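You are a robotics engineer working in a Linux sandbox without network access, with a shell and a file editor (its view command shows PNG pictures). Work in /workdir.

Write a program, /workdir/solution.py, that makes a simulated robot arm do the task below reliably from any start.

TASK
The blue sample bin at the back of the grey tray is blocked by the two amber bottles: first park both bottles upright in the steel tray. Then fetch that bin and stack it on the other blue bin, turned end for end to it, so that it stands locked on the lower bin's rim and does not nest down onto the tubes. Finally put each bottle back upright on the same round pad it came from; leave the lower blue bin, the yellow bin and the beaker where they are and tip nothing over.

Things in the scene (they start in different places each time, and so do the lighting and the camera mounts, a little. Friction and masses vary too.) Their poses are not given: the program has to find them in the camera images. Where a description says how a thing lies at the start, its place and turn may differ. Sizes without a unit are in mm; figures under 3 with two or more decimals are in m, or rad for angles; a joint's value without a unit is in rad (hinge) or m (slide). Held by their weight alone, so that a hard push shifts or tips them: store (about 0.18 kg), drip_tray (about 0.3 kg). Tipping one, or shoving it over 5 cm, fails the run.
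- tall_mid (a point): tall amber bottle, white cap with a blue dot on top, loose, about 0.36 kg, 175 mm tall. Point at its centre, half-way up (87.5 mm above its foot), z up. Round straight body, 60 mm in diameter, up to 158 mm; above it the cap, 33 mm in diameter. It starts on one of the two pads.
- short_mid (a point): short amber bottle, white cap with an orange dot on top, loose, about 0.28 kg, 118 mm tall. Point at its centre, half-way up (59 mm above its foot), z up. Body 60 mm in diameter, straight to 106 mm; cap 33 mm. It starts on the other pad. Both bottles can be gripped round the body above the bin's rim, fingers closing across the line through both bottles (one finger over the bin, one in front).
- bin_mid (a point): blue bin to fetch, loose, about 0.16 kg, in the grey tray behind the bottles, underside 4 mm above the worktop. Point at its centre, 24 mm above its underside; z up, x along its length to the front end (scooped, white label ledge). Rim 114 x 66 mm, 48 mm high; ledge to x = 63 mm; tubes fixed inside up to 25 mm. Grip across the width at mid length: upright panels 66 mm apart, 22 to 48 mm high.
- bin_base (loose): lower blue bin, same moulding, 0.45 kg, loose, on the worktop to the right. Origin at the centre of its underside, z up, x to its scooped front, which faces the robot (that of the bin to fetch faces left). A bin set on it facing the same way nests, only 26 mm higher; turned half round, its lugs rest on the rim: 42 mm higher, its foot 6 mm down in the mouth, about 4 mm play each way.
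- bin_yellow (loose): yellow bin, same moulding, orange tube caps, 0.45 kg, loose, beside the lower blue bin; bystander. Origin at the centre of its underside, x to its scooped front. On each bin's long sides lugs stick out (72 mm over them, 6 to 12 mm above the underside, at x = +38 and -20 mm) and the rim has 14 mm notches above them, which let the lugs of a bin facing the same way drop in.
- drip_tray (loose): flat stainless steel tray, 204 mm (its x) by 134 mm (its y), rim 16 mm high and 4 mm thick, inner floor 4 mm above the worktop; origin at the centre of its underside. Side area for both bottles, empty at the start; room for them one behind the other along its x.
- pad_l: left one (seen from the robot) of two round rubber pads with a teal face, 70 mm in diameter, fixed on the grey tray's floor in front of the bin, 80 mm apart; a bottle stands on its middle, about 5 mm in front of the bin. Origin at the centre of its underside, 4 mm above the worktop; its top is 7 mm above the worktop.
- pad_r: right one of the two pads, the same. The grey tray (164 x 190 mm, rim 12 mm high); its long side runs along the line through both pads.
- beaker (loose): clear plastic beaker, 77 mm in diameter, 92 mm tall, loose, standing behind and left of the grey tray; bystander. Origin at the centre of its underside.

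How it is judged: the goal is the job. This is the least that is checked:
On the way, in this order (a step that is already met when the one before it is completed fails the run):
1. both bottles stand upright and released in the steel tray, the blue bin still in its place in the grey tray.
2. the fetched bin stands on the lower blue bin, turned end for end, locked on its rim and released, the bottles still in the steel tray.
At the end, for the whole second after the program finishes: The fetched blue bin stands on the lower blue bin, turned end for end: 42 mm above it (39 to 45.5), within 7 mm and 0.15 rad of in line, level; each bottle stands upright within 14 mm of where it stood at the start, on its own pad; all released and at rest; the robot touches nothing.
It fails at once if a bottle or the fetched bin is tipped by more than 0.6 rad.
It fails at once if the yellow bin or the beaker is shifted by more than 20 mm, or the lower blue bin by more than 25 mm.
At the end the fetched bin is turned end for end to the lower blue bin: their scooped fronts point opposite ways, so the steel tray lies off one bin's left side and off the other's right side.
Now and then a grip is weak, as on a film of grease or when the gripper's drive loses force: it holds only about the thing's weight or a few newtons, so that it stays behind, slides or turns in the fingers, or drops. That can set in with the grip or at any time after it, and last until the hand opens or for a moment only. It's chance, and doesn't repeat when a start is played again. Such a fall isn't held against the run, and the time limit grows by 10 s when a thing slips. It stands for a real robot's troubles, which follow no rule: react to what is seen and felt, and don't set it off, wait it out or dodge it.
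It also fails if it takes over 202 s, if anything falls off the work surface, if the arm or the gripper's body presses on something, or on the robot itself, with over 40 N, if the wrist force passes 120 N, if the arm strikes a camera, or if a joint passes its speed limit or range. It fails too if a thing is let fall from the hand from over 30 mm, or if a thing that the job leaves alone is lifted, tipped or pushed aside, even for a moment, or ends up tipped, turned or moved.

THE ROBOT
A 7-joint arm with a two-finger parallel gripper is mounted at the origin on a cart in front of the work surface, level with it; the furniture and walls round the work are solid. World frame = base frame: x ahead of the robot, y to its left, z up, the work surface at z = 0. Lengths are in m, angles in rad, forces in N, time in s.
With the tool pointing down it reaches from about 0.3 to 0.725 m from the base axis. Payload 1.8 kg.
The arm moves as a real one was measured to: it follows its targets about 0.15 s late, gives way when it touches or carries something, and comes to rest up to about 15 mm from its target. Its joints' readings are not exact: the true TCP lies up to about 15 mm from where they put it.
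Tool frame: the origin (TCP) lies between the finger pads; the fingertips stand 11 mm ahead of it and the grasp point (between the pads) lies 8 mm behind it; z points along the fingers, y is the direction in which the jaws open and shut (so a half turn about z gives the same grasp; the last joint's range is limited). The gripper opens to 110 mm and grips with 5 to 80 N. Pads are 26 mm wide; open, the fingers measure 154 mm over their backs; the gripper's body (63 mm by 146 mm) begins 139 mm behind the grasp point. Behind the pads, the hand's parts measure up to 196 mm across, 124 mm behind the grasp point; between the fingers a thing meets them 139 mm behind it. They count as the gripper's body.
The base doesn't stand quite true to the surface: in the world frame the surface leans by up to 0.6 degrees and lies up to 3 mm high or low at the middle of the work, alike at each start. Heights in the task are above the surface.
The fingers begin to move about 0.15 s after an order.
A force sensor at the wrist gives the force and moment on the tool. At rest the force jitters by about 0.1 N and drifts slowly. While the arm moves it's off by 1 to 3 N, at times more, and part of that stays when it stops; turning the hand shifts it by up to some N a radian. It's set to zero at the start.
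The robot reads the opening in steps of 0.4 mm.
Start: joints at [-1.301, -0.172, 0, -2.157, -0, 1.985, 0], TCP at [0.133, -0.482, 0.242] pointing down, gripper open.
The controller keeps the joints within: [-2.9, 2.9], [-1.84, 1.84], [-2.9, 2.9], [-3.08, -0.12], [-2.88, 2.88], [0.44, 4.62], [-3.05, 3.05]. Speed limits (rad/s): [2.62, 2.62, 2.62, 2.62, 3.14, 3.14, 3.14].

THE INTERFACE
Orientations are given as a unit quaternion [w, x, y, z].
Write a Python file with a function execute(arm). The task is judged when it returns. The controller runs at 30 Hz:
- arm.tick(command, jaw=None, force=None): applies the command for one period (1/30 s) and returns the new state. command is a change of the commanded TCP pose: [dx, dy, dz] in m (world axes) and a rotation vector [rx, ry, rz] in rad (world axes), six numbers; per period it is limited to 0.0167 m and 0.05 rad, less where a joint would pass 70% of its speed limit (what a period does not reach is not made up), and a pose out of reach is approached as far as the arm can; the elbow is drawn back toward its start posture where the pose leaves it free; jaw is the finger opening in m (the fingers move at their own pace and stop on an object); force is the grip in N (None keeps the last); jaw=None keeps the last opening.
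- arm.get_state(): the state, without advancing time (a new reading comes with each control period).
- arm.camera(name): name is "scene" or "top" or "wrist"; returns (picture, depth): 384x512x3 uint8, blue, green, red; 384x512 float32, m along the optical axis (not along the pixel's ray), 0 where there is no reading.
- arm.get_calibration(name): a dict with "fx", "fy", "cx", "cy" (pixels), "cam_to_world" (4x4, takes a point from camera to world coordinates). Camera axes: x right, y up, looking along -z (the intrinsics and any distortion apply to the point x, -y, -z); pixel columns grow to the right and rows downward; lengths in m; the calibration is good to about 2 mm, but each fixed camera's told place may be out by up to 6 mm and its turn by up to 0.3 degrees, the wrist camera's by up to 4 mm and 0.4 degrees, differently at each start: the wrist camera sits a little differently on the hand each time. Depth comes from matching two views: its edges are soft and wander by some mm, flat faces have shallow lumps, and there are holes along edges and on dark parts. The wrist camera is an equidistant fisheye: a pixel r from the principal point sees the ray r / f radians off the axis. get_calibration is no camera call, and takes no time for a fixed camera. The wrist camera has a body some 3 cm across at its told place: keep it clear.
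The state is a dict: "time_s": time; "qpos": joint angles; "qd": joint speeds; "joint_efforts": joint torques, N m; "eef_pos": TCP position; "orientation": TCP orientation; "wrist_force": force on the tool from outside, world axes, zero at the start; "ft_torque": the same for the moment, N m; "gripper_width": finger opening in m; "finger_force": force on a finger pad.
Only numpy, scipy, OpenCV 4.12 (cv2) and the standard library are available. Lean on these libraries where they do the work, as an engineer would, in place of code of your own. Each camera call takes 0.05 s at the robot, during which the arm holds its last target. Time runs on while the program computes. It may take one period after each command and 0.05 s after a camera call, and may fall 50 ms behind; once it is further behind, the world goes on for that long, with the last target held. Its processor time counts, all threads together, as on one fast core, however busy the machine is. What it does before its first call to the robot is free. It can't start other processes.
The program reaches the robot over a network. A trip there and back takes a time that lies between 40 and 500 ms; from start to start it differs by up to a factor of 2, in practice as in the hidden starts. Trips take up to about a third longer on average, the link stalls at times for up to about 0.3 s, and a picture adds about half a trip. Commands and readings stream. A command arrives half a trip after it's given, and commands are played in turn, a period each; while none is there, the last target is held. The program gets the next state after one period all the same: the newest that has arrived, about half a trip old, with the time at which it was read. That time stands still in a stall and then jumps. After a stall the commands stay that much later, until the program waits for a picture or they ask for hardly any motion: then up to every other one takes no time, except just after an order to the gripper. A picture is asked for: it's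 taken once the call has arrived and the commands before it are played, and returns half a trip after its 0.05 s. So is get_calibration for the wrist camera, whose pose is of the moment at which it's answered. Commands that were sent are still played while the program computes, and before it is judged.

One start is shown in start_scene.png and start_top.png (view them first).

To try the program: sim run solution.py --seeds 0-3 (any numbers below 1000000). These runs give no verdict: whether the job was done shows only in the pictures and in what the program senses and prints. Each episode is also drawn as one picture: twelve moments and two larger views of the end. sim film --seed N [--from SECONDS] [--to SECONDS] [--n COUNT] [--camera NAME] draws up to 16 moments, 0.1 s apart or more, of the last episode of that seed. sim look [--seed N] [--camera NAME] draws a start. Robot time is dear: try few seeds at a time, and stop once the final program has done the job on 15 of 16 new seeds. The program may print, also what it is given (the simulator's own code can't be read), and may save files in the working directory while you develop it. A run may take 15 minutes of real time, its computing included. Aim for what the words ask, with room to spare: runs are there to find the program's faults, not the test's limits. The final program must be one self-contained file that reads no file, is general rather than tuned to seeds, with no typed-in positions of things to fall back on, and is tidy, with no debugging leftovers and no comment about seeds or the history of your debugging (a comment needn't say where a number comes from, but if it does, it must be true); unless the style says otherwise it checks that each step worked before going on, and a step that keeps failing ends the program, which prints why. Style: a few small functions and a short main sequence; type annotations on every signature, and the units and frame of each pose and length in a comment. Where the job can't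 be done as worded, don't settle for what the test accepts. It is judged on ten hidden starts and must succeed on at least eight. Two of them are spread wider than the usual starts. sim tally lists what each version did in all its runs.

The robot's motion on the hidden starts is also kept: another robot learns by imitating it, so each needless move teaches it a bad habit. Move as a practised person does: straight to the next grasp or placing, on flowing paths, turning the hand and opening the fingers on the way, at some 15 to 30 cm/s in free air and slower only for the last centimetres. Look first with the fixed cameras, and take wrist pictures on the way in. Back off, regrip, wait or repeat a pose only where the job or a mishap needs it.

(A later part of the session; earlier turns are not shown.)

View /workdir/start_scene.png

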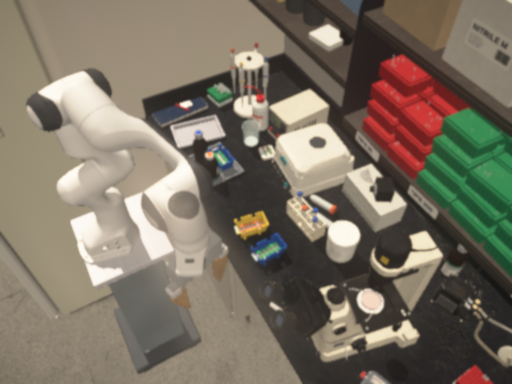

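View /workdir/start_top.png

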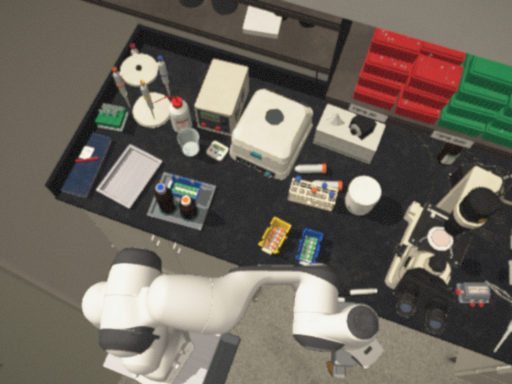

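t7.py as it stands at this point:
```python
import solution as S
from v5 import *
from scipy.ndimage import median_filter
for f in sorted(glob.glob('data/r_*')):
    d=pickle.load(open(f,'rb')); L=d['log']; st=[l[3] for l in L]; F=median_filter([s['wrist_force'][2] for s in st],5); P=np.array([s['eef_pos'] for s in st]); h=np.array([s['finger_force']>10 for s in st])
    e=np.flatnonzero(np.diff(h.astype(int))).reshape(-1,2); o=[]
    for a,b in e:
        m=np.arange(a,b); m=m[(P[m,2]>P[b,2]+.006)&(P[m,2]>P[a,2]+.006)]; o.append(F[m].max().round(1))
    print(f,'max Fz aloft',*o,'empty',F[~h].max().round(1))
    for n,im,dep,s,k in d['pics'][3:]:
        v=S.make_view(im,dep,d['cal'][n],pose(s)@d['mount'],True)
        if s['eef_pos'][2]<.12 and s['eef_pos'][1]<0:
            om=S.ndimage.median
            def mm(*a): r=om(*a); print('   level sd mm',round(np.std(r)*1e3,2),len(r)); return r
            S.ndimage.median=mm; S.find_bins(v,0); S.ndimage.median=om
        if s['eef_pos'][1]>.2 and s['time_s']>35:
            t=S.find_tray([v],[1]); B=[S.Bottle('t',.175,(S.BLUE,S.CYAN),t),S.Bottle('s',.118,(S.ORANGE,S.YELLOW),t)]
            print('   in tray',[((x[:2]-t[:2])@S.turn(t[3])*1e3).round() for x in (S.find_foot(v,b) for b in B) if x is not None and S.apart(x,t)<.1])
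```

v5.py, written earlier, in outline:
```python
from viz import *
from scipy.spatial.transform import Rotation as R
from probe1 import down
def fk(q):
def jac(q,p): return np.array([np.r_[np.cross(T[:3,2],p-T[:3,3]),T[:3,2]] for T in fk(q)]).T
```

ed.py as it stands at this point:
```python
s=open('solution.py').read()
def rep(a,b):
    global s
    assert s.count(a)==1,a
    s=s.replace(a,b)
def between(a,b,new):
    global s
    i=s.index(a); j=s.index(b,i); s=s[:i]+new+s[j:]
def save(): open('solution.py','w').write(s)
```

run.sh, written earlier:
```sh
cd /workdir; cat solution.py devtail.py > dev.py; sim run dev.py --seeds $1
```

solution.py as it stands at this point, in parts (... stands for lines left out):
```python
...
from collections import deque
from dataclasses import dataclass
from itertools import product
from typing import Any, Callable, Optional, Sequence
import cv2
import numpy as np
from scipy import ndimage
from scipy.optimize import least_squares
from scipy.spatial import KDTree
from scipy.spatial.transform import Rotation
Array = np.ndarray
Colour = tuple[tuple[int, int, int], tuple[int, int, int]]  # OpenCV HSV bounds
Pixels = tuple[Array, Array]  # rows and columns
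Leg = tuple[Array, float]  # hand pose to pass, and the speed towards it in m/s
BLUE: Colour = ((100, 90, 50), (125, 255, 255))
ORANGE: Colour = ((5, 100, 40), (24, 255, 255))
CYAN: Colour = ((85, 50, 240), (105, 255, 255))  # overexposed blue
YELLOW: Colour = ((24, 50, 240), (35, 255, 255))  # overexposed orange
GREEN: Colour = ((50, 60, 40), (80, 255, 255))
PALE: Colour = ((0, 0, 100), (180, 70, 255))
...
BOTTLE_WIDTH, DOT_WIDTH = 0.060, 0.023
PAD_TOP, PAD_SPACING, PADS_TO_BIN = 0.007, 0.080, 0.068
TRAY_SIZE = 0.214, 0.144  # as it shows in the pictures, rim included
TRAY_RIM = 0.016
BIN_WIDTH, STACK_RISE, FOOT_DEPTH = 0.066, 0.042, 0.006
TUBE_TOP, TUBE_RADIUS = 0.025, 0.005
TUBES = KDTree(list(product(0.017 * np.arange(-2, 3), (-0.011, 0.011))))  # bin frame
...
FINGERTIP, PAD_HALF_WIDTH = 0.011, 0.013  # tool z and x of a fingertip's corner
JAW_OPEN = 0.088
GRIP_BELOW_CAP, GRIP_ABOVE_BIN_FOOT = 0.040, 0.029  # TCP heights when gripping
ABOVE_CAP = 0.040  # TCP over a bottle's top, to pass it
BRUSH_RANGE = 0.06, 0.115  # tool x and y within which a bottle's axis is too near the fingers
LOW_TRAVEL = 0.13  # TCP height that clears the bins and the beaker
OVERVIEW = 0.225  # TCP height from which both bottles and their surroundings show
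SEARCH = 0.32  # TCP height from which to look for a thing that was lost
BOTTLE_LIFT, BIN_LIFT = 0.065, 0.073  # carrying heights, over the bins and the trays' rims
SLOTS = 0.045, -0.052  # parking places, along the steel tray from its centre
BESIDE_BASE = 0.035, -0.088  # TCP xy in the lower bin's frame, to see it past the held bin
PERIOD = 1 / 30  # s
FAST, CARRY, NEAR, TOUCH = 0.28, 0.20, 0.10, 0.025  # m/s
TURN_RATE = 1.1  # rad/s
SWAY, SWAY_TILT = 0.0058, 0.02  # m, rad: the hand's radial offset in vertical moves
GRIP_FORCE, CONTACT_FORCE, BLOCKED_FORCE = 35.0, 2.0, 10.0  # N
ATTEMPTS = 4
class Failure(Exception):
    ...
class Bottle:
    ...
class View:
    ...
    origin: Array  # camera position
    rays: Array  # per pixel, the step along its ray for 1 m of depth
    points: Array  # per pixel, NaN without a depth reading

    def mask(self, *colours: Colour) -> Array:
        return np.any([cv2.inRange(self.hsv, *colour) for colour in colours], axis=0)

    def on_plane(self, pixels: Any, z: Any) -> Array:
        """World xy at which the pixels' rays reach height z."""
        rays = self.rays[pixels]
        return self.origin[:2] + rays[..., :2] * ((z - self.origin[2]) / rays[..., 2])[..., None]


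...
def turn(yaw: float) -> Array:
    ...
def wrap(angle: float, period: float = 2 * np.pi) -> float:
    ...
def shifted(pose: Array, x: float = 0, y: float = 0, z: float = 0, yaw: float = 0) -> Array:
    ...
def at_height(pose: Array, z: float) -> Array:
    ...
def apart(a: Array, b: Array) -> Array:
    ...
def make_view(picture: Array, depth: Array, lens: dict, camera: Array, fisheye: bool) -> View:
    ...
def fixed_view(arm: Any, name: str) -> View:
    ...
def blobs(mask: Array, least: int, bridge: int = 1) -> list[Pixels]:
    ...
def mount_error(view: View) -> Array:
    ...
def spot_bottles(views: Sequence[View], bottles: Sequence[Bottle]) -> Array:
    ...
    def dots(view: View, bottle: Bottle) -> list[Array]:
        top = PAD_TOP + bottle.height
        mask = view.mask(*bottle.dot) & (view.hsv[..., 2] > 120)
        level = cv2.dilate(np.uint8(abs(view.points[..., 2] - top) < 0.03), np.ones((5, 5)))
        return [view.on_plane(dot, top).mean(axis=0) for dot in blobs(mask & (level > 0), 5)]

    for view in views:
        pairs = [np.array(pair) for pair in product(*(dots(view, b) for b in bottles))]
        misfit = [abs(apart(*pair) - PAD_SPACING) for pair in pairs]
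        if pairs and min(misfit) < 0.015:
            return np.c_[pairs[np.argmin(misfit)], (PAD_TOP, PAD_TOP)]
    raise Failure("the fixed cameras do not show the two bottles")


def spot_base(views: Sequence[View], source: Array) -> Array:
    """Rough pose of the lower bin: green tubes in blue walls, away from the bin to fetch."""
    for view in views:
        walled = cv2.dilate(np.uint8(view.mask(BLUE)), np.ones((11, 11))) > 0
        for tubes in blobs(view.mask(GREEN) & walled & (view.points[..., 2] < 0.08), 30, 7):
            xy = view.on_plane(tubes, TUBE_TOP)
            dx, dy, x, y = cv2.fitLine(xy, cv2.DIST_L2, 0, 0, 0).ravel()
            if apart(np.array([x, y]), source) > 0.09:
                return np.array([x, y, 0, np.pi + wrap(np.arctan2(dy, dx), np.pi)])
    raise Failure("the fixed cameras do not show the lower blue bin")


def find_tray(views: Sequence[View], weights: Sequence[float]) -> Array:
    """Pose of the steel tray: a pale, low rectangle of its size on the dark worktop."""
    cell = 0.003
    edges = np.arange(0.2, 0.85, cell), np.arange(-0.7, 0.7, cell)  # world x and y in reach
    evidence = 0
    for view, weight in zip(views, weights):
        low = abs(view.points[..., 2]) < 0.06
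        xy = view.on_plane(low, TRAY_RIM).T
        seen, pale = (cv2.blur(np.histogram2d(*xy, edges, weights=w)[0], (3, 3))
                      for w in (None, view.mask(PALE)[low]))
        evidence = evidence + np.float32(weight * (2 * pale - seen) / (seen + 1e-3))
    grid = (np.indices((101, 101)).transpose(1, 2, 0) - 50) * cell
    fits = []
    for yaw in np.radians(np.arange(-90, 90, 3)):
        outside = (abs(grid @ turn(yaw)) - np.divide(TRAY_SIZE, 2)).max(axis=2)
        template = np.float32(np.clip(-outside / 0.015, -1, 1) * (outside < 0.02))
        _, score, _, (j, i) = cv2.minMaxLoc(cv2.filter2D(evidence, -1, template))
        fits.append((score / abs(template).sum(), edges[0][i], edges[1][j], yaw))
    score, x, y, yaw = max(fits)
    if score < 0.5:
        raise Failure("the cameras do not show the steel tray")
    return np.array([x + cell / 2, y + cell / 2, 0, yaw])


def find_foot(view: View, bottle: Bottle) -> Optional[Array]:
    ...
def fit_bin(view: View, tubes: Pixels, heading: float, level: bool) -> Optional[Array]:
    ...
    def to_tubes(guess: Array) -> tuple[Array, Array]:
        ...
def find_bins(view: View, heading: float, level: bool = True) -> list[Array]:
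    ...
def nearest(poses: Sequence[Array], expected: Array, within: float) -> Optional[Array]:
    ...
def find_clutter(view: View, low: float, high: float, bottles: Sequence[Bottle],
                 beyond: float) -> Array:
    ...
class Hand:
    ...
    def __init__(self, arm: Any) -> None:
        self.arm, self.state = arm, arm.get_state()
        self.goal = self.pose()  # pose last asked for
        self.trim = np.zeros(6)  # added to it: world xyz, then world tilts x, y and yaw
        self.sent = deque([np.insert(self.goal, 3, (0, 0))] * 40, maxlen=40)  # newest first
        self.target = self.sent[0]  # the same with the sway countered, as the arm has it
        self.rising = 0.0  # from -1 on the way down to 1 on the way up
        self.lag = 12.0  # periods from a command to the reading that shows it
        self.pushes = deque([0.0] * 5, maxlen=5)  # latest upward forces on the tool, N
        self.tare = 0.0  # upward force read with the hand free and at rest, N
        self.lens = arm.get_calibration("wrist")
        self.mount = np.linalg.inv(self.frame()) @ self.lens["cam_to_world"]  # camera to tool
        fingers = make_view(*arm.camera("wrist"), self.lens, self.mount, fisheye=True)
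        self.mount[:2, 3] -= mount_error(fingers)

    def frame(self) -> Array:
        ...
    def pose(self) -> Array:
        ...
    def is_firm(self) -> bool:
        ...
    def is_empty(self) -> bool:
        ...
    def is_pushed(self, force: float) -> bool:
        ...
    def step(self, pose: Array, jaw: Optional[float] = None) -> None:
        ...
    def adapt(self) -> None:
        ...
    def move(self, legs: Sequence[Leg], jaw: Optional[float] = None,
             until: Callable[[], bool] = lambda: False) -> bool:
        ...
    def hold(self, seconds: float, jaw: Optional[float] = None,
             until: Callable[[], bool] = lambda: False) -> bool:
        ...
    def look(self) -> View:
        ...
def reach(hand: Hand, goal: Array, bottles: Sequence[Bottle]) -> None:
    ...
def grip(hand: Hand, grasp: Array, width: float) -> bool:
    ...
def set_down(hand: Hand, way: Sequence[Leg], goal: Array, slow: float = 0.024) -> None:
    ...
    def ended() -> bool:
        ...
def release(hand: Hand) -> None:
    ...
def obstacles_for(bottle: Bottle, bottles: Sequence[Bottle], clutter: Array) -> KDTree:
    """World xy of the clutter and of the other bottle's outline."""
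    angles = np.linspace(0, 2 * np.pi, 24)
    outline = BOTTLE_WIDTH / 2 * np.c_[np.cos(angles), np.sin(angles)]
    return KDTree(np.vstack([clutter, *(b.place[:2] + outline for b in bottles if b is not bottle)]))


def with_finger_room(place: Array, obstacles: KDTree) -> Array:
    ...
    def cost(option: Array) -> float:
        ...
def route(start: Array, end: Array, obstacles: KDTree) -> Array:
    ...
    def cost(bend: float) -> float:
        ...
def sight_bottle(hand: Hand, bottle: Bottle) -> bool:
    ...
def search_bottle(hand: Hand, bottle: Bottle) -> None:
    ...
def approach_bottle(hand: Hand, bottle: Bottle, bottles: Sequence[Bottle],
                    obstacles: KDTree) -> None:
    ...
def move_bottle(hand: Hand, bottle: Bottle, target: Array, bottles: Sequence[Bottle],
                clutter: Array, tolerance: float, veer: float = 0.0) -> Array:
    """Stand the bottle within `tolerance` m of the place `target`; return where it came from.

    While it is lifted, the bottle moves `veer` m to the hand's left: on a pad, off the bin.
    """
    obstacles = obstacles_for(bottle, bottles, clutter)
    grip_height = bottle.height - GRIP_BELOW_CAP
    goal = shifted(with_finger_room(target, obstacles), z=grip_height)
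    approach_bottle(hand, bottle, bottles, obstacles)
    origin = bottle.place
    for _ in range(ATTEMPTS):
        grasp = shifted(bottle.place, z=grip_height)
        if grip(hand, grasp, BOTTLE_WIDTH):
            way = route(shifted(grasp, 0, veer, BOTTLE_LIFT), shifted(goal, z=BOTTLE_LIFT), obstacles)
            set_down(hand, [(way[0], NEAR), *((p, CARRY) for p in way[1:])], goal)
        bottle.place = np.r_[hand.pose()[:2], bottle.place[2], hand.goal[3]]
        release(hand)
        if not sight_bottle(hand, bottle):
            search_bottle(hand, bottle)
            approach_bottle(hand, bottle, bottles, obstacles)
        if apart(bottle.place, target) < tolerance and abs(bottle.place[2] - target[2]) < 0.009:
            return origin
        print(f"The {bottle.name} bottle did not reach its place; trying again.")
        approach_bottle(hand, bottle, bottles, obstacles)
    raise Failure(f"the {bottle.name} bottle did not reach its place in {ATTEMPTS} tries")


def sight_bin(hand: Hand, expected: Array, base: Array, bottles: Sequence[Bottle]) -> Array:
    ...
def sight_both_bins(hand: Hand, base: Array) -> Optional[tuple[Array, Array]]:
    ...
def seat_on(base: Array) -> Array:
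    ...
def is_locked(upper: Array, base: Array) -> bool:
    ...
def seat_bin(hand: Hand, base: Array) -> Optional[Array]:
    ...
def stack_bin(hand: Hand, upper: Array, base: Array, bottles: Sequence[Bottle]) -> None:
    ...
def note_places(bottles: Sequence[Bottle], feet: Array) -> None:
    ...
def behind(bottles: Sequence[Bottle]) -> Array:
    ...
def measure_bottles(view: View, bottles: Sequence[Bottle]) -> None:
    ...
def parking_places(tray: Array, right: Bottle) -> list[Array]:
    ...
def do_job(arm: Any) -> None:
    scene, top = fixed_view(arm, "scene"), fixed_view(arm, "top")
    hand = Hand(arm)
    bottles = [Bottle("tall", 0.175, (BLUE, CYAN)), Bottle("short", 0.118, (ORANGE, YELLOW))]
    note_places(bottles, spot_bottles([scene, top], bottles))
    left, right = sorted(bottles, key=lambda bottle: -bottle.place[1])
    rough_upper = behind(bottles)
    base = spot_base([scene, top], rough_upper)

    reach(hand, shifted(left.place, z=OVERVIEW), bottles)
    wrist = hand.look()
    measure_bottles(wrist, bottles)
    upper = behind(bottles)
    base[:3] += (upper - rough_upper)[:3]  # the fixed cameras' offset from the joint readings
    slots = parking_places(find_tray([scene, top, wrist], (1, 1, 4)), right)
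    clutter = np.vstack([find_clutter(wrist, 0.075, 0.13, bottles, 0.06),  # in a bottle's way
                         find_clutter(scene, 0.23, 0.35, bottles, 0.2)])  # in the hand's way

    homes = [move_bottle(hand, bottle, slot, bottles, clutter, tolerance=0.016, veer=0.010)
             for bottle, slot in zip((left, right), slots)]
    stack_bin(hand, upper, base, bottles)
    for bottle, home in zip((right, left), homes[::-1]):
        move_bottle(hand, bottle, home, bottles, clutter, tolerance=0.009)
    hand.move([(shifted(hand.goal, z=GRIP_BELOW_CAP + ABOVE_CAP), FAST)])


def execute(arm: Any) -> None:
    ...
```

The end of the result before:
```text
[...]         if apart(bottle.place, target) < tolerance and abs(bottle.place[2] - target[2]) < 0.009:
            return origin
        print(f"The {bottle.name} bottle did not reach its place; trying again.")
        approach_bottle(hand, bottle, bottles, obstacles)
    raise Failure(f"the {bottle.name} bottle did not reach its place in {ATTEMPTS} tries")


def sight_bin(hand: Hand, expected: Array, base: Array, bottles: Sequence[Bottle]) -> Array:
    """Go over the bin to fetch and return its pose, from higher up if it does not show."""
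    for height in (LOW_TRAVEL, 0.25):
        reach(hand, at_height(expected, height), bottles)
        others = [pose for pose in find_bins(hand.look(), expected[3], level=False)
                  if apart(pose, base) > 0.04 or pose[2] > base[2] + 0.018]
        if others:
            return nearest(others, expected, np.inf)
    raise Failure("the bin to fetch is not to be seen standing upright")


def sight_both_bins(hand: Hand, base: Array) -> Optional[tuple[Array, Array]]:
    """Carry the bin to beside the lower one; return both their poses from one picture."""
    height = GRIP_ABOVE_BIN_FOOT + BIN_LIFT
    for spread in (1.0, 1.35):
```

```bash
cd /workdir; mv data/r_02562.pkl data/x_22.pkl; python3 t7.py; cat > t8.py <<'E'
import solution as S
from v5 import *
d=pickle.load(open('data/x_22.pkl','rb')); o=[]
for n,im,dep,s,k in d['pics']:
    v=S.make_view(im,dep,d['cal'][n],d['cal'][n]['cam_to_world'],n=='wrist'); m=im//4; m[dep==0]=(0,0,120); m[v.mask(S.BLUE)]=(255,0,0); m[v.mask(S.GREEN)]=(0,255,0); o.append(np.vstack([im,m]))
    g=v.mask(S.GREEN); w=cv2.dilate(np.uint8(v.mask(S.BLUE)),np.ones((11,11)))>0
    print(n,[(len(b[0]),(v.points[b][:,2]<.08).sum(),v.on_plane(b,.025).mean(0)) for b in S.blobs(g&w,5,7)])
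cv2.imwrite('a.png',np.hstack(o))
E
python3 t8.py
```

View /workdir/a.png

```text
data/r_36481.pkl max Fz aloft -2.0 -1.6 0.5 -0.9 -1.8 empty 4.3
   level sd mm 0.73 10
   level sd mm 0.69 10
   level sd mm 0.45 10
   in tray []
   in tray [array([-53.,  -5.])]
data/r_61856.pkl max Fz aloft -1.9 -1.5 0.1 -1.0 -2.3 empty 5.2
   level sd mm 0.69 10
   level sd mm 0.37 10
   level sd mm 0.34 10
   in tray [array([43., -6.]), array([-55., -11.])]
   in tray []
data/r_93261.pkl max Fz aloft -0.7 -2.8 -0.5 -2.3 -1.7 empty 4.0
   level sd mm 0.67 10
   level sd mm 0.6 10
   level sd mm 0.29 10
   in tray []
   in tray []
scene [(68, np.int64(64), array([0.561 , 0.0128])), (56, np.int64(21), array([ 0.4971, -0.4952]))]
top []
wrist [(303, np.int64(302), array([ 0.469 , -0.5175])), (76, np.int64(72), array([ 0.5584, -0.0186]))]
```

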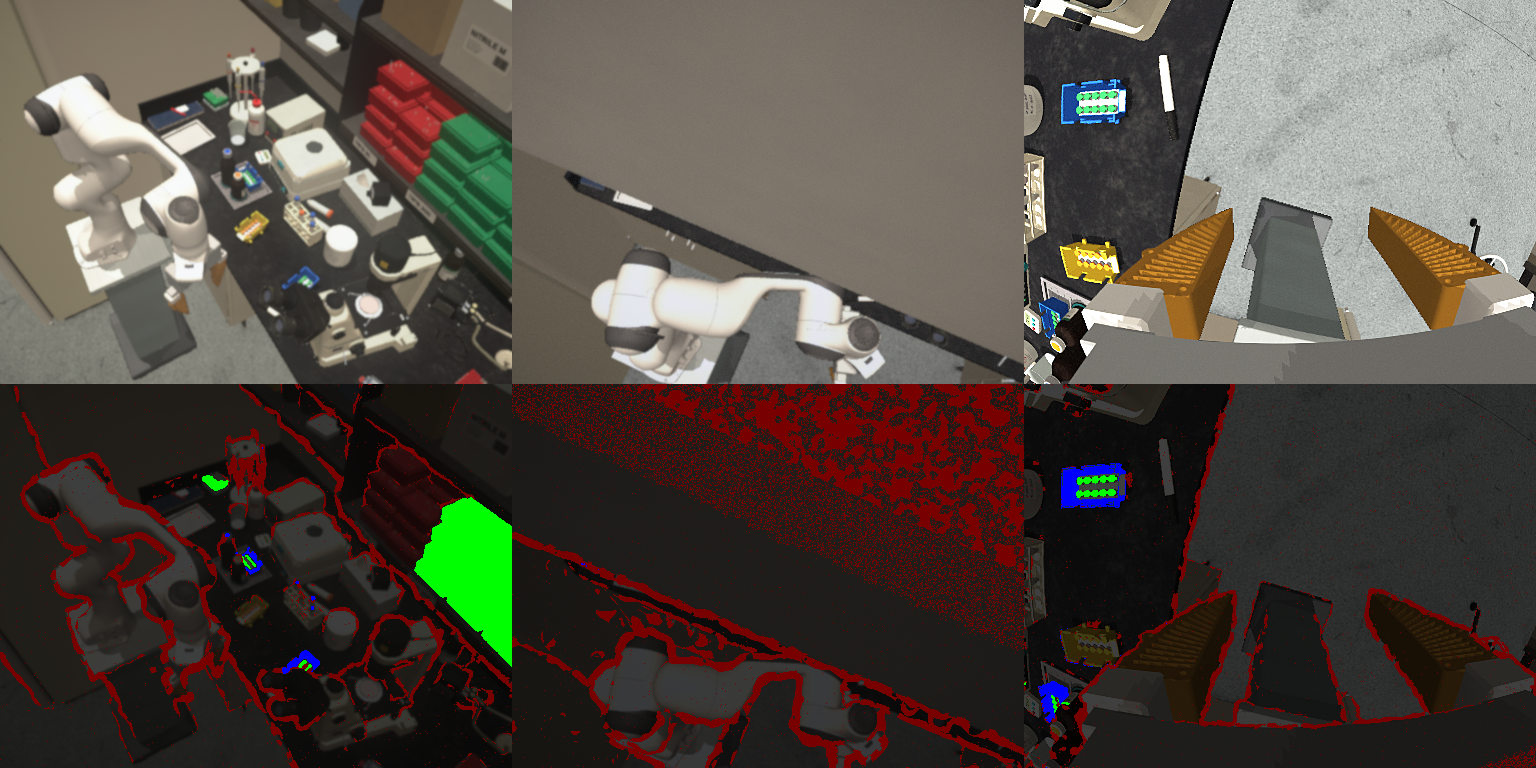

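```bash
cd /workdir; python3 - <<'E'
from ed import *
between("def spot_base(","def find_tray(",'''def spot_base(views: Sequence[View], upper: Array) -> Array:
    """Rough pose of the lower bin: the fullest sight of green tubes in another blue bin."""
    sightings = []
    for view in views:
        walled = cv2.dilate(np.uint8(view.mask(BLUE)), np.ones((15, 15))) > 0
        for tubes in blobs(view.mask(GREEN) & walled & ~(view.points[..., 2] > 0.08), 25, 9):
            xy = view.on_plane(tubes, TUBE_TOP)
            dx, dy, x, y = cv2.fitLine(xy, cv2.DIST_L2, 0, 0, 0).ravel()
            pose = np.array([x, y, upper[2] - PAD_TOP, np.pi + wrap(np.arctan2(dy, dx), np.pi)])
            misfit = abs(np.std(xy @ turn(pose[3]), axis=0) - np.std(TUBES.data, axis=0)).sum()
            if apart(pose, upper) > 0.09:
                sightings.append((misfit, pose))
    if not sightings:
        raise Failure("the cameras do not show the lower blue bin")
    return min(sightings, key=lambda sighting: sighting[0])[1]


''')
rep('''    def on_plane(''','''    def moved(self, x: float, y: float) -> "View":
        return View(self.hsv, self.origin + (x, y, 0), self.rays, self.points + (x, y, 0))

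    def on_plane(''')
rep("""        fingers = make_view(*arm.camera("wrist"), self.lens, self.mount, fisheye=True)
        self.mount[:2, 3] -= mount_error(fingers)
""","""        shot = arm.camera("wrist")
        self.mount[:2, 3] -= mount_error(make_view(*shot, self.lens, self.mount, fisheye=True))
        self.first_view = make_view(*shot, self.lens, self.frame() @ self.mount, fisheye=True)
""")
rep("    base = spot_base([scene, top], rough_upper)\n","")
between("    base[:3] +=","    slots =",'''    offset = (upper - rough_upper)[:2]  # of the joint readings' frame from the fixed cameras'
    scene, top = scene.moved(*offset), top.moved(*offset)
    base = spot_base([scene, top, hand.first_view], upper)
''')
rep("""    return KDTree(np.vstack([clutter, *(b.place[:2] + outline for b in bottles if b is not bottle)]))""","""    others = [other.place[:2] + outline for other in bottles if other is not bottle]
    return KDTree(np.vstack([clutter, *others]))""")
rep("""            way = route(shifted(grasp, 0, veer, BOTTLE_LIFT), shifted(goal, z=BOTTLE_LIFT), obstacles)
            set_down(hand, [(way[0], NEAR), *((p, CARRY) for p in way[1:])], goal)""","""            lifted = shifted(grasp, y=veer, z=BOTTLE_LIFT)
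            way = route(lifted, shifted(goal, z=BOTTLE_LIFT), obstacles)
            set_down(hand, [(lifted, NEAR), *((pose, CARRY) for pose in way[1:])], goal)""")
save()
E
cat > t9.py <<'E'
import solution as S
from v5 import *
for f in sorted(glob.glob('data/[spxr]_*')):
    d=pickle.load(open(f,'rb'))
    if 'cal' in d: d={n:(im,dep,d['cal'][n]) for n,im,dep,_,_ in d['pics'][:3]}
    V=[S.make_view(*d[n],d[n][2]['cam_to_world'],n=='wrist') for n in('scene','top','wrist')]
    b=[S.Bottle('t',.175,(S.BLUE,S.CYAN)),S.Bottle('s',.118,(S.ORANGE,S.YELLOW))]; x=S.spot_bottles(V[:1],b); S.note_places(b,x); u=S.behind(b); o=[]
    for v in [V]+[[v] for v in V]:
        try: o.append(S.spot_base(v,u)[[0,1,3]].round(3))
        except S.Failure: o.append(None)
    hid=[]
    for y in(-.1,0,.1,.2):
        X=np.arange(.3,.5,.005); uv=project(np.c_[X,X*0+y,X*0+.182],d['scene'][2]).round().astype(int); hid.append(float(X[V[0].points[uv[:,1],uv[:,0],2]>.3].max(initial=0).round(3)))
    print(round(S.apart(*x)*1e3),x[:,0].min().round(3),*o,hid)
E
python3 t9.py; bash run.sh 22
```

```text
80 0.477 [ 0.436 -0.233  2.891] [ 0.436 -0.233  2.891] [ 0.436 -0.241  2.754] [ 0.428 -0.249  2.772] [0.325, 0.345, 0.315, 0.0]
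83 0.421 [ 0.506 -0.297  2.622] [ 0.506 -0.297  2.622] [ 0.513 -0.296  2.576] [ 0.501 -0.311  2.575] [0.33, 0.355, 0.33, 0.3]
77 0.43 [ 0.527 -0.107  3.253] [ 0.527 -0.107  3.253] [ 0.518 -0.107  3.231] [ 0.513 -0.124  3.169] [0.345, 0.36, 0.33, 0.305]
81 0.511 [ 0.436 -0.323  2.948] [ 0.451 -0.295  3.025] [ 0.454 -0.298  2.952] [ 0.436 -0.323  2.948] [0.325, 0.335, 0.315, 0.0]
80 0.488 [ 0.485 -0.33   3.338] [ 0.485 -0.33   3.338] None [ 0.472 -0.34   3.354] [0.33, 0.35, 0.32, 0.0]
88 0.462 [ 0.454 -0.099  2.951] [ 0.454 -0.099  2.951] [ 0.452 -0.11   3.024] [ 0.474 -0.125  4.454] [0.325, 0.355, 0.32, 0.0]
88 0.429 [ 0.393 -0.19   2.745] [ 0.393 -0.19   2.745] [ 0.403 -0.2    2.731] [ 0.406 -0.223  2.58 ] [0.34, 0.35, 0.32, 0.0]
83 0.493 [ 0.434 -0.213  2.837] [ 0.427 -0.203  2.817] [ 0.434 -0.213  2.837] [ 0.424 -0.22   2.84 ] [0.31, 0.355, 0.32, 0.3]
86 0.464 [ 0.476 -0.342  3.595] [ 0.486 -0.326  3.597] [ 0.478 -0.32   3.607] [ 0.476 -0.342  3.595] [0.335, 0.355, 0.32, 0.0]
81 0.457 [ 0.506 -0.384  2.684] [ 0.514 -0.372  2.773] [ 0.513 -0.374  2.702] [ 0.506 -0.384  2.684] [0.33, 0.34, 0.305, 0.0]
75 0.42 [ 0.416 -0.289  3.278] [ 0.425 -0.268  3.353] [ 0.423 -0.269  3.329] [ 0.416 -0.289  3.278] [0.35, 0.35, 0.335, 0.0]
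82 0.481 [ 0.501 -0.354  2.798] [ 0.507 -0.335  2.902] [ 0.505 -0.338  2.87 ] [ 0.501 -0.354  2.798] [0.335, 0.32, 0.0, 0.0]
78 0.489 [ 0.467 -0.517  3.349] [ 0.497 -0.496  2.278] None [ 0.467 -0.517  3.349] [0.345, 0.355, 0.315, 0.305]
seed 22: ran (63.15 s, 0.33 s of it while the program computed)
  peaks (forces smoothed over 0.04 s; joint_speed as a share of its limit): {'wrist_N': 13.64, 'joint_speed': 0.35}
  printed:
    13.5 move_bottle  tall off [0.5 4.  0.5 0. ]
    24.8 move_bottle  short off [   2.2    2.7   -1.7 -585.9]
    37.8 is_locked True [ 1.3  2.3  1.2 -5.7]
    50.4 move_bottle  short off [ 0.1 -4.2  0.   0. ]
    60.8 move_bottle  tall off [-0.8 -3.  -0.1  0. ]
    Done: the bin is stacked and both bottles are back on their pads.
    /workdir/data/r_02562.pkl
seed 22 drawn, picture: /workdir/pics/film_38_22.png
1 run
```

```bash
cd /workdir; sed -i 's/min(misfit) < 0.015/min(misfit) < 0.022/' solution.py; awk 'length>100' solution.py; sim run solution.py --seeds 100-107
```

```text
seed 100: ran (57.78 s, 0.33 s of it while the program computed)
  peaks (forces smoothed over 0.04 s; joint_speed as a share of its limit): {'wrist_N': 9.86, 'joint_speed': 0.41}
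  printed:
    Done: the bin is stacked and both bottles are back on their pads.
seed 101: ran (61.14 s, 0.32 s of it while the program computed)
  peaks (forces smoothed over 0.04 s; joint_speed as a share of its limit): {'wrist_N': 9.11, 'joint_speed': 0.28}
  printed:
    Done: the bin is stacked and both bottles are back on their pads.
seed 102: ran (64.26 s, 0.32 s of it while the program computed)
  peaks (forces smoothed over 0.04 s; joint_speed as a share of its limit): {'wrist_N': 10.42, 'joint_speed': 0.31}
  printed:
    Done: the bin is stacked and both bottles are back on their pads.
seed 103: ran (59.88 s, 0.36 s of it while the program computed)
  peaks (forces smoothed over 0.04 s; joint_speed as a share of its limit): {'wrist_N': 7.55, 'joint_speed': 0.3}
  printed:
    Done: the bin is stacked and both bottles are back on their pads.
seed 104: ran (55.13 s, 0.35 s of it while the program computed)
  peaks (forces smoothed over 0.04 s; joint_speed as a share of its limit): {'wrist_N': 10.18, 'joint_speed': 0.38}
  printed:
    Done: the bin is stacked and both bottles are back on their pads.
seed 105: ran (63.68 s, 0.31 s of it while the program computed)
  peaks (forces smoothed over 0.04 s; joint_speed as a share of its limit): {'wrist_N': 8.77, 'joint_speed': 0.26}
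  printed:
    Done: the bin is stacked and both bottles are back on their pads.
seed 106: ran (58.27 s, 0.31 s of it while the program computed)
  peaks (forces smoothed over 0.04 s; joint_speed as a share of its limit): {'wrist_N': 9.93, 'joint_speed': 0.32}
  printed:
    Done: the bin is stacked and both bottles are back on their pads.
seed 107: ran (64.63 s, 0.29 s of it while the program computed)
  peaks (forces smoothed over 0.04 s; joint_speed as a share of its limit): {'wrist_N': 10.28, 'joint_speed': 0.29}
  printed:
    Done: the bin is stacked and both bottles are back on their pads.
seed 100 drawn, picture: /workdir/pics/film_46_100.png
seed 101 drawn, picture: /workdir/pics/film_46_101.png
seed 102 drawn, picture: /workdir/pics/film_46_102.png
seed 103 drawn, picture: /workdir/pics/film_46_103.png
seed 104 drawn, picture: /workdir/pics/film_46_104.png
seed 105 drawn, picture: /workdir/pics/film_46_105.png
seed 106 drawn, picture: /workdir/pics/film_46_106.png
seed 107 drawn, picture: /workdir/pics/film_46_107.png
8 run
```

View /workdir/pics/film_46_102.png

```bash
cd /workdir; sim run solution.py --seeds 108-115 | grep -v drawn
```

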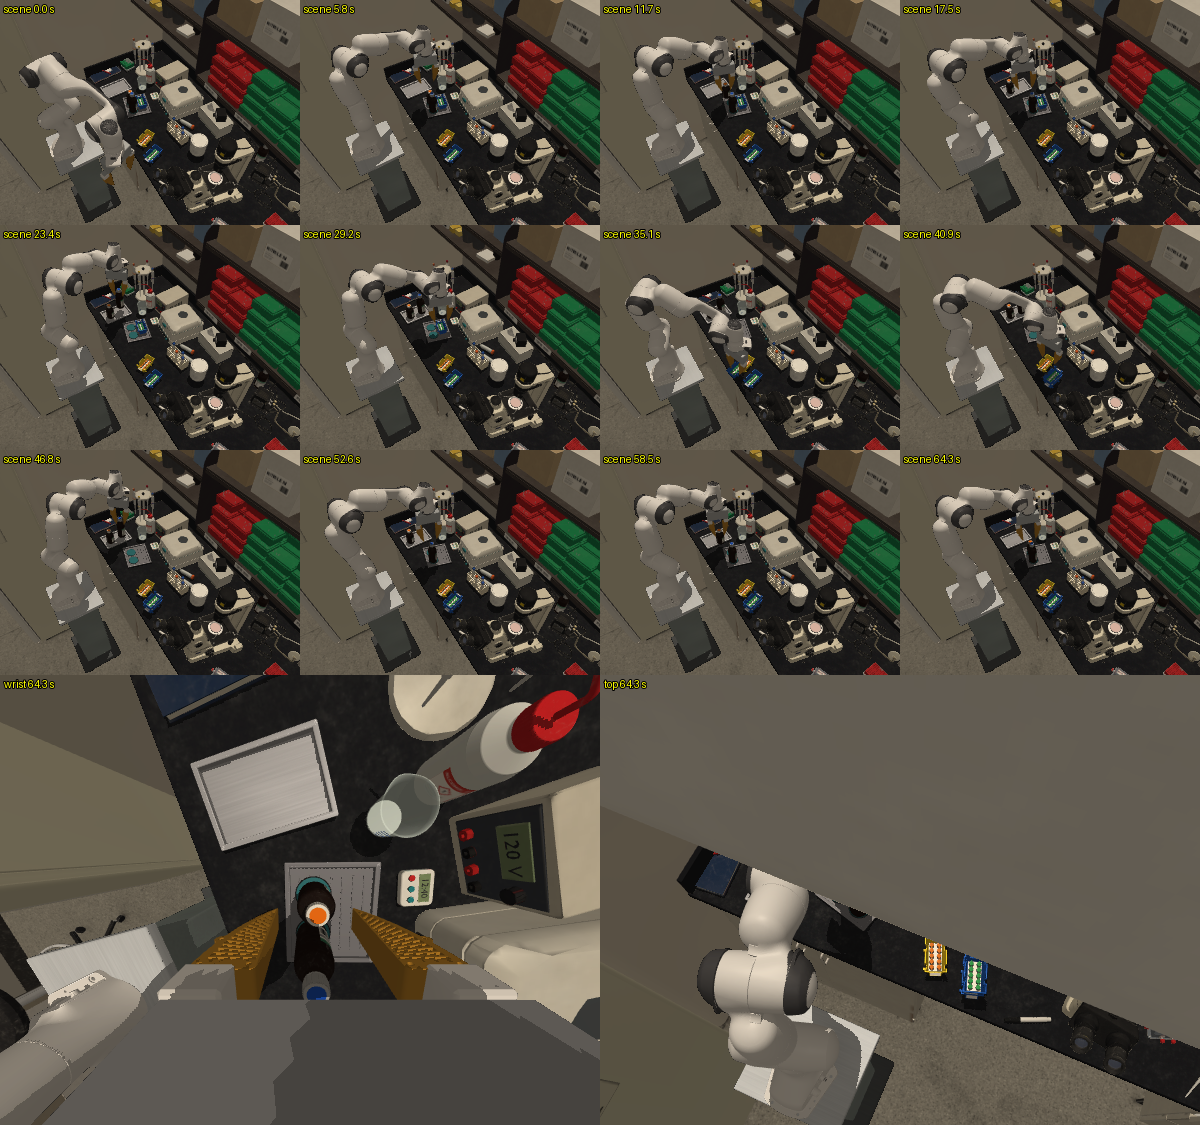

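```text
seed 108: ran (65.6 s, 0.27 s of it while the program computed)
  peaks (forces smoothed over 0.04 s; joint_speed as a share of its limit): {'wrist_N': 10.81, 'joint_speed': 0.34}
  printed:
    Done: the bin is stacked and both bottles are back on their pads.
seed 109: ran (59.93 s, 0.28 s of it while the program computed)
  peaks (forces smoothed over 0.04 s; joint_speed as a share of its limit): {'wrist_N': 10.47, 'joint_speed': 0.36}
  printed:
    Done: the bin is stacked and both bottles are back on their pads.
seed 110: ran (60.1 s, 0.28 s of it while the program computed)
  peaks (forces smoothed over 0.04 s; joint_speed as a share of its limit): {'wrist_N': 10.27, 'joint_speed': 0.33}
  printed:
    Done: the bin is stacked and both bottles are back on their pads.
seed 111: ran (66.18 s, 0.27 s of it while the program computed)
  peaks (forces smoothed over 0.04 s; joint_speed as a share of its limit): {'wrist_N': 9.25, 'joint_speed': 0.29}
  printed:
    Done: the bin is stacked and both bottles are back on their pads.
seed 112: ran (61.25 s, 0.31 s of it while the program computed)
  peaks (forces smoothed over 0.04 s; joint_speed as a share of its limit): {'wrist_N': 9.93, 'joint_speed': 0.35}
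  printed:
    Done: the bin is stacked and both bottles are back on their pads.
seed 113: ran (64.68 s, 0.34 s of it while the program computed)
  peaks (forces smoothed over 0.04 s; joint_speed as a share of its limit): {'wrist_N': 9.99, 'joint_speed': 0.31}
  printed:
    Done: the bin is stacked and both bottles are back on their pads.
seed 114: ran (58.27 s, 0.29 s of it while the program computed)
  peaks (forces smoothed over 0.04 s; joint_speed as a share of its limit): {'wrist_N': 8.99, 'joint_speed': 0.27}
  printed:
    Done: the bin is stacked and both bottles are back on their pads.
seed 115: ran (68.98 s, 0.28 s of it while the program computed)
  peaks (forces smoothed over 0.04 s; joint_speed as a share of its limit): {'wrist_N': 10.4, 'joint_speed': 0.27}
  printed:
    Done: the bin is stacked and both bottles are back on their pads.
8 run
```

```bash
cd /workdir; python3 - <<'E'
import cv2,glob,numpy as np
T=[]
for s in range(100,116):
    im=cv2.imread(glob.glob(f'pics/film_*_{s}.png')[0]); r=lambda a,w:cv2.resize(a,(w,190),interpolation=cv2.INTER_CUBIC)
    T.append(np.hstack([r(im[60:185,90:200],167),r(im[510:635,990:1100],167),r(im[780:1010,220:460],198),r(im[880:1040,860:1060],238)]))
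cv2.imwrite('a.png',np.vstack([np.hstack(T[i:i+2]) for i in range(0,16,2)]))
E
sim tally; grep -n -i -E "seed|debug|pickle|open\(" solution.py; wc -l solution.py
```

View /workdir/a.png

```text
versions 1-1: 6 runs
version 2, probe1.py: 3 runs, on seeds 6-8; peak wrist force 3 N, highest fall 0 mm, largest shift of a thing to be left alone 0 mm
version 3, dev.py: 2 runs, on seeds 0-1; peak wrist force 3 N, highest fall 0 mm, largest shift of a thing to be left alone 0 mm
version 4, dev.py: 2 runs, on seeds 0-1; peak wrist force 13 N, highest fall 0 mm, largest shift of a thing to be left alone 9 mm
version 5, dev.py: 6 runs, on seeds 2-7; peak wrist force 12 N, highest fall 0 mm, largest shift of a thing to be left alone 10 mm
version 6, dev.py: 6 runs, on seeds 8-13; peak wrist force 10 N, highest fall 0 mm, largest shift of a thing to be left alone 304 mm
version 7, dev.py: 3 runs, on seeds 8-10; peak wrist force 10 N, highest fall 0 mm, largest shift of a thing to be left alone 6 mm
version 8, devf.py: 2 runs, on seeds 10-11; peak wrist force 24 N, highest fall 697 mm, largest shift of a thing to be left alone 1056 mm
version 9, devf.py: 2 runs, on seeds 12-13; peak wrist force 10 N, highest fall 43 mm, largest shift of a thing to be left alone 346 mm
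version 10, devf.py: 1 runs, on seeds 13; peak wrist force 11 N, highest fall 0 mm, largest shift of a thing to be left alone 2 mm
version 11, dev.py: 4 runs, on seeds 20-23; peak wrist force 11 N, highest fall 0 mm, largest shift of a thing to be left alone 9 mm
version 12, dev.py: 1 runs, on seeds 22; peak wrist force 14 N, highest fall 0 mm, largest shift of a thing to be left alone 6 mm
version 13, solution.py as it stands: 16 runs, on seeds 100-115; peak wrist force 11 N, highest fall 0 mm, largest shift of a thing to be left alone 8 mm
652 solution.py
```

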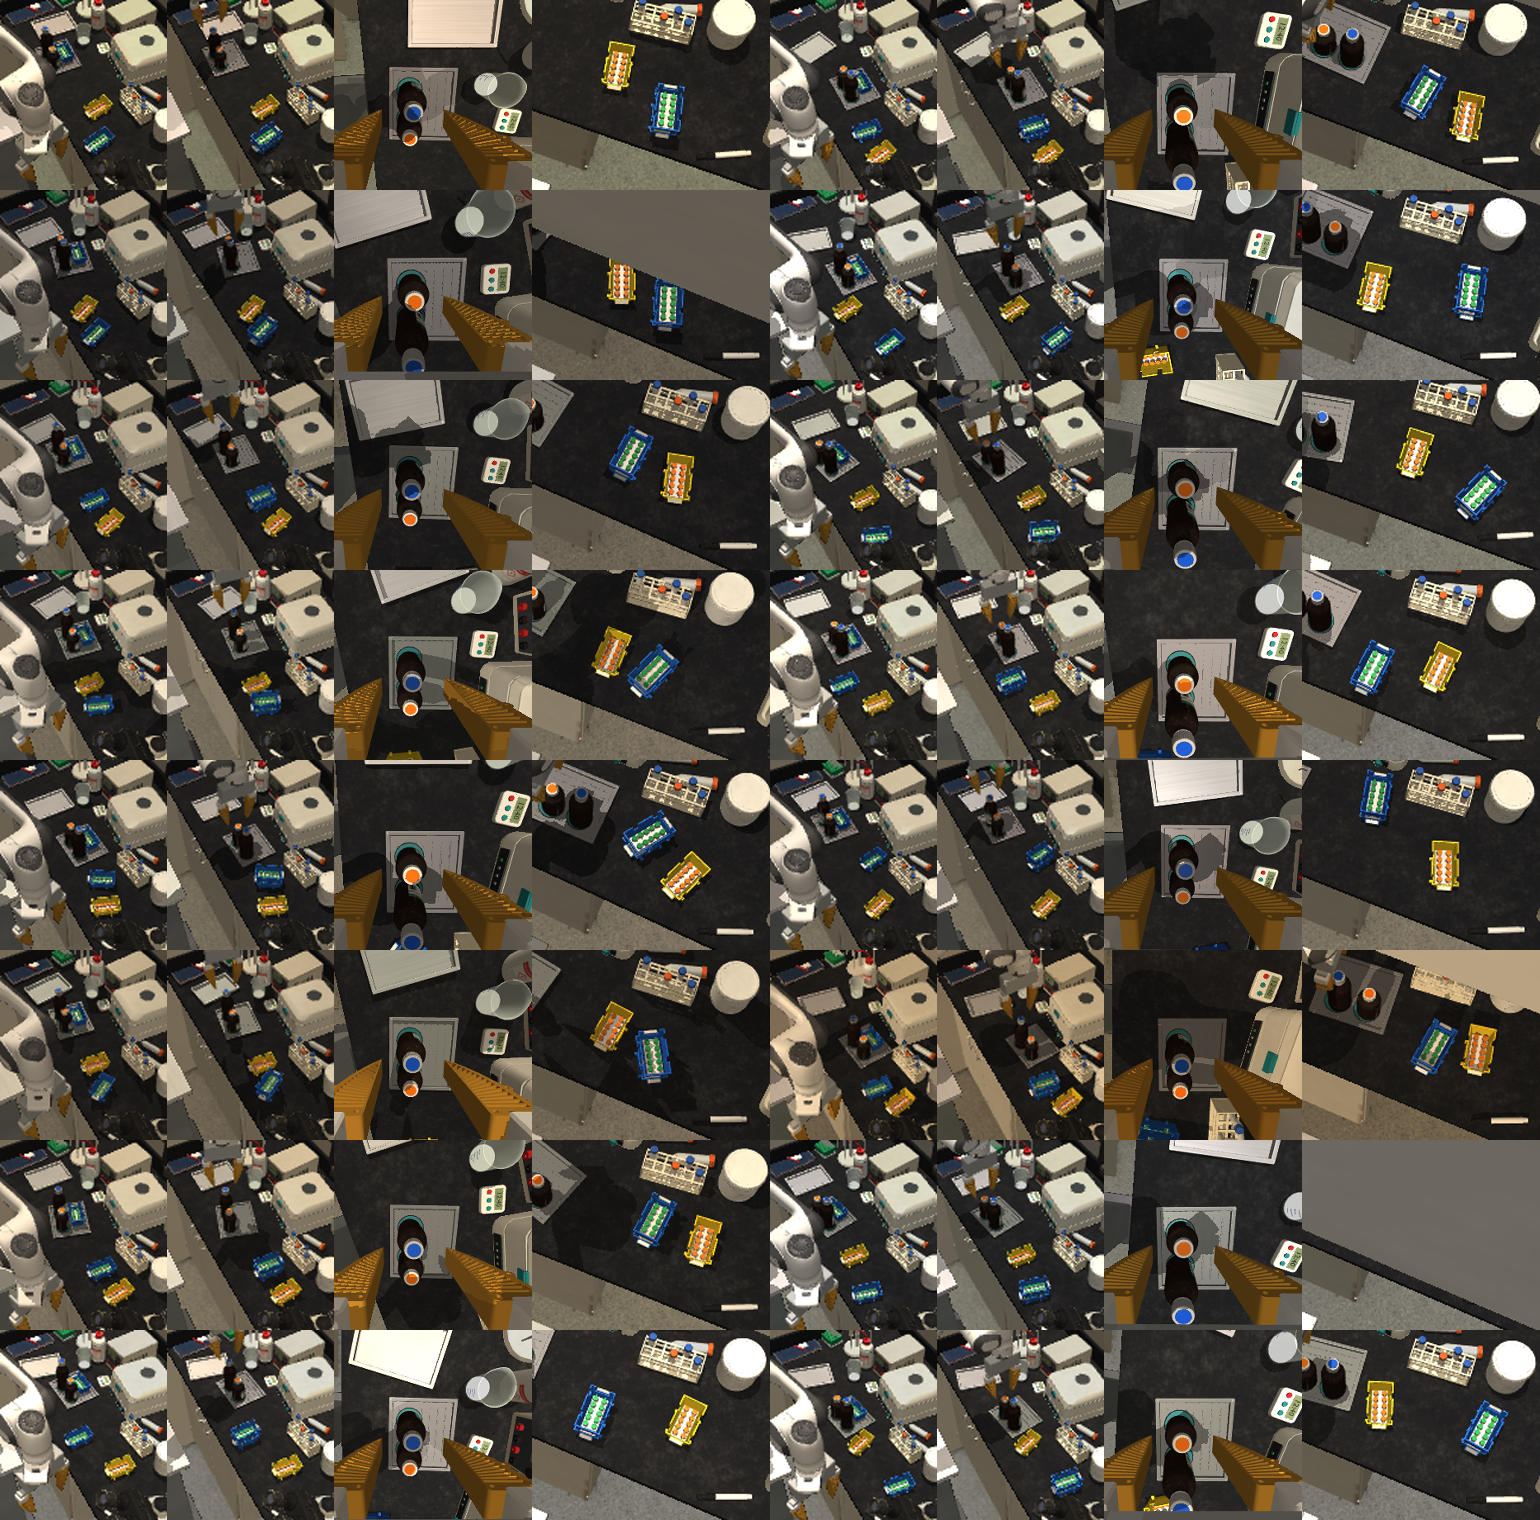

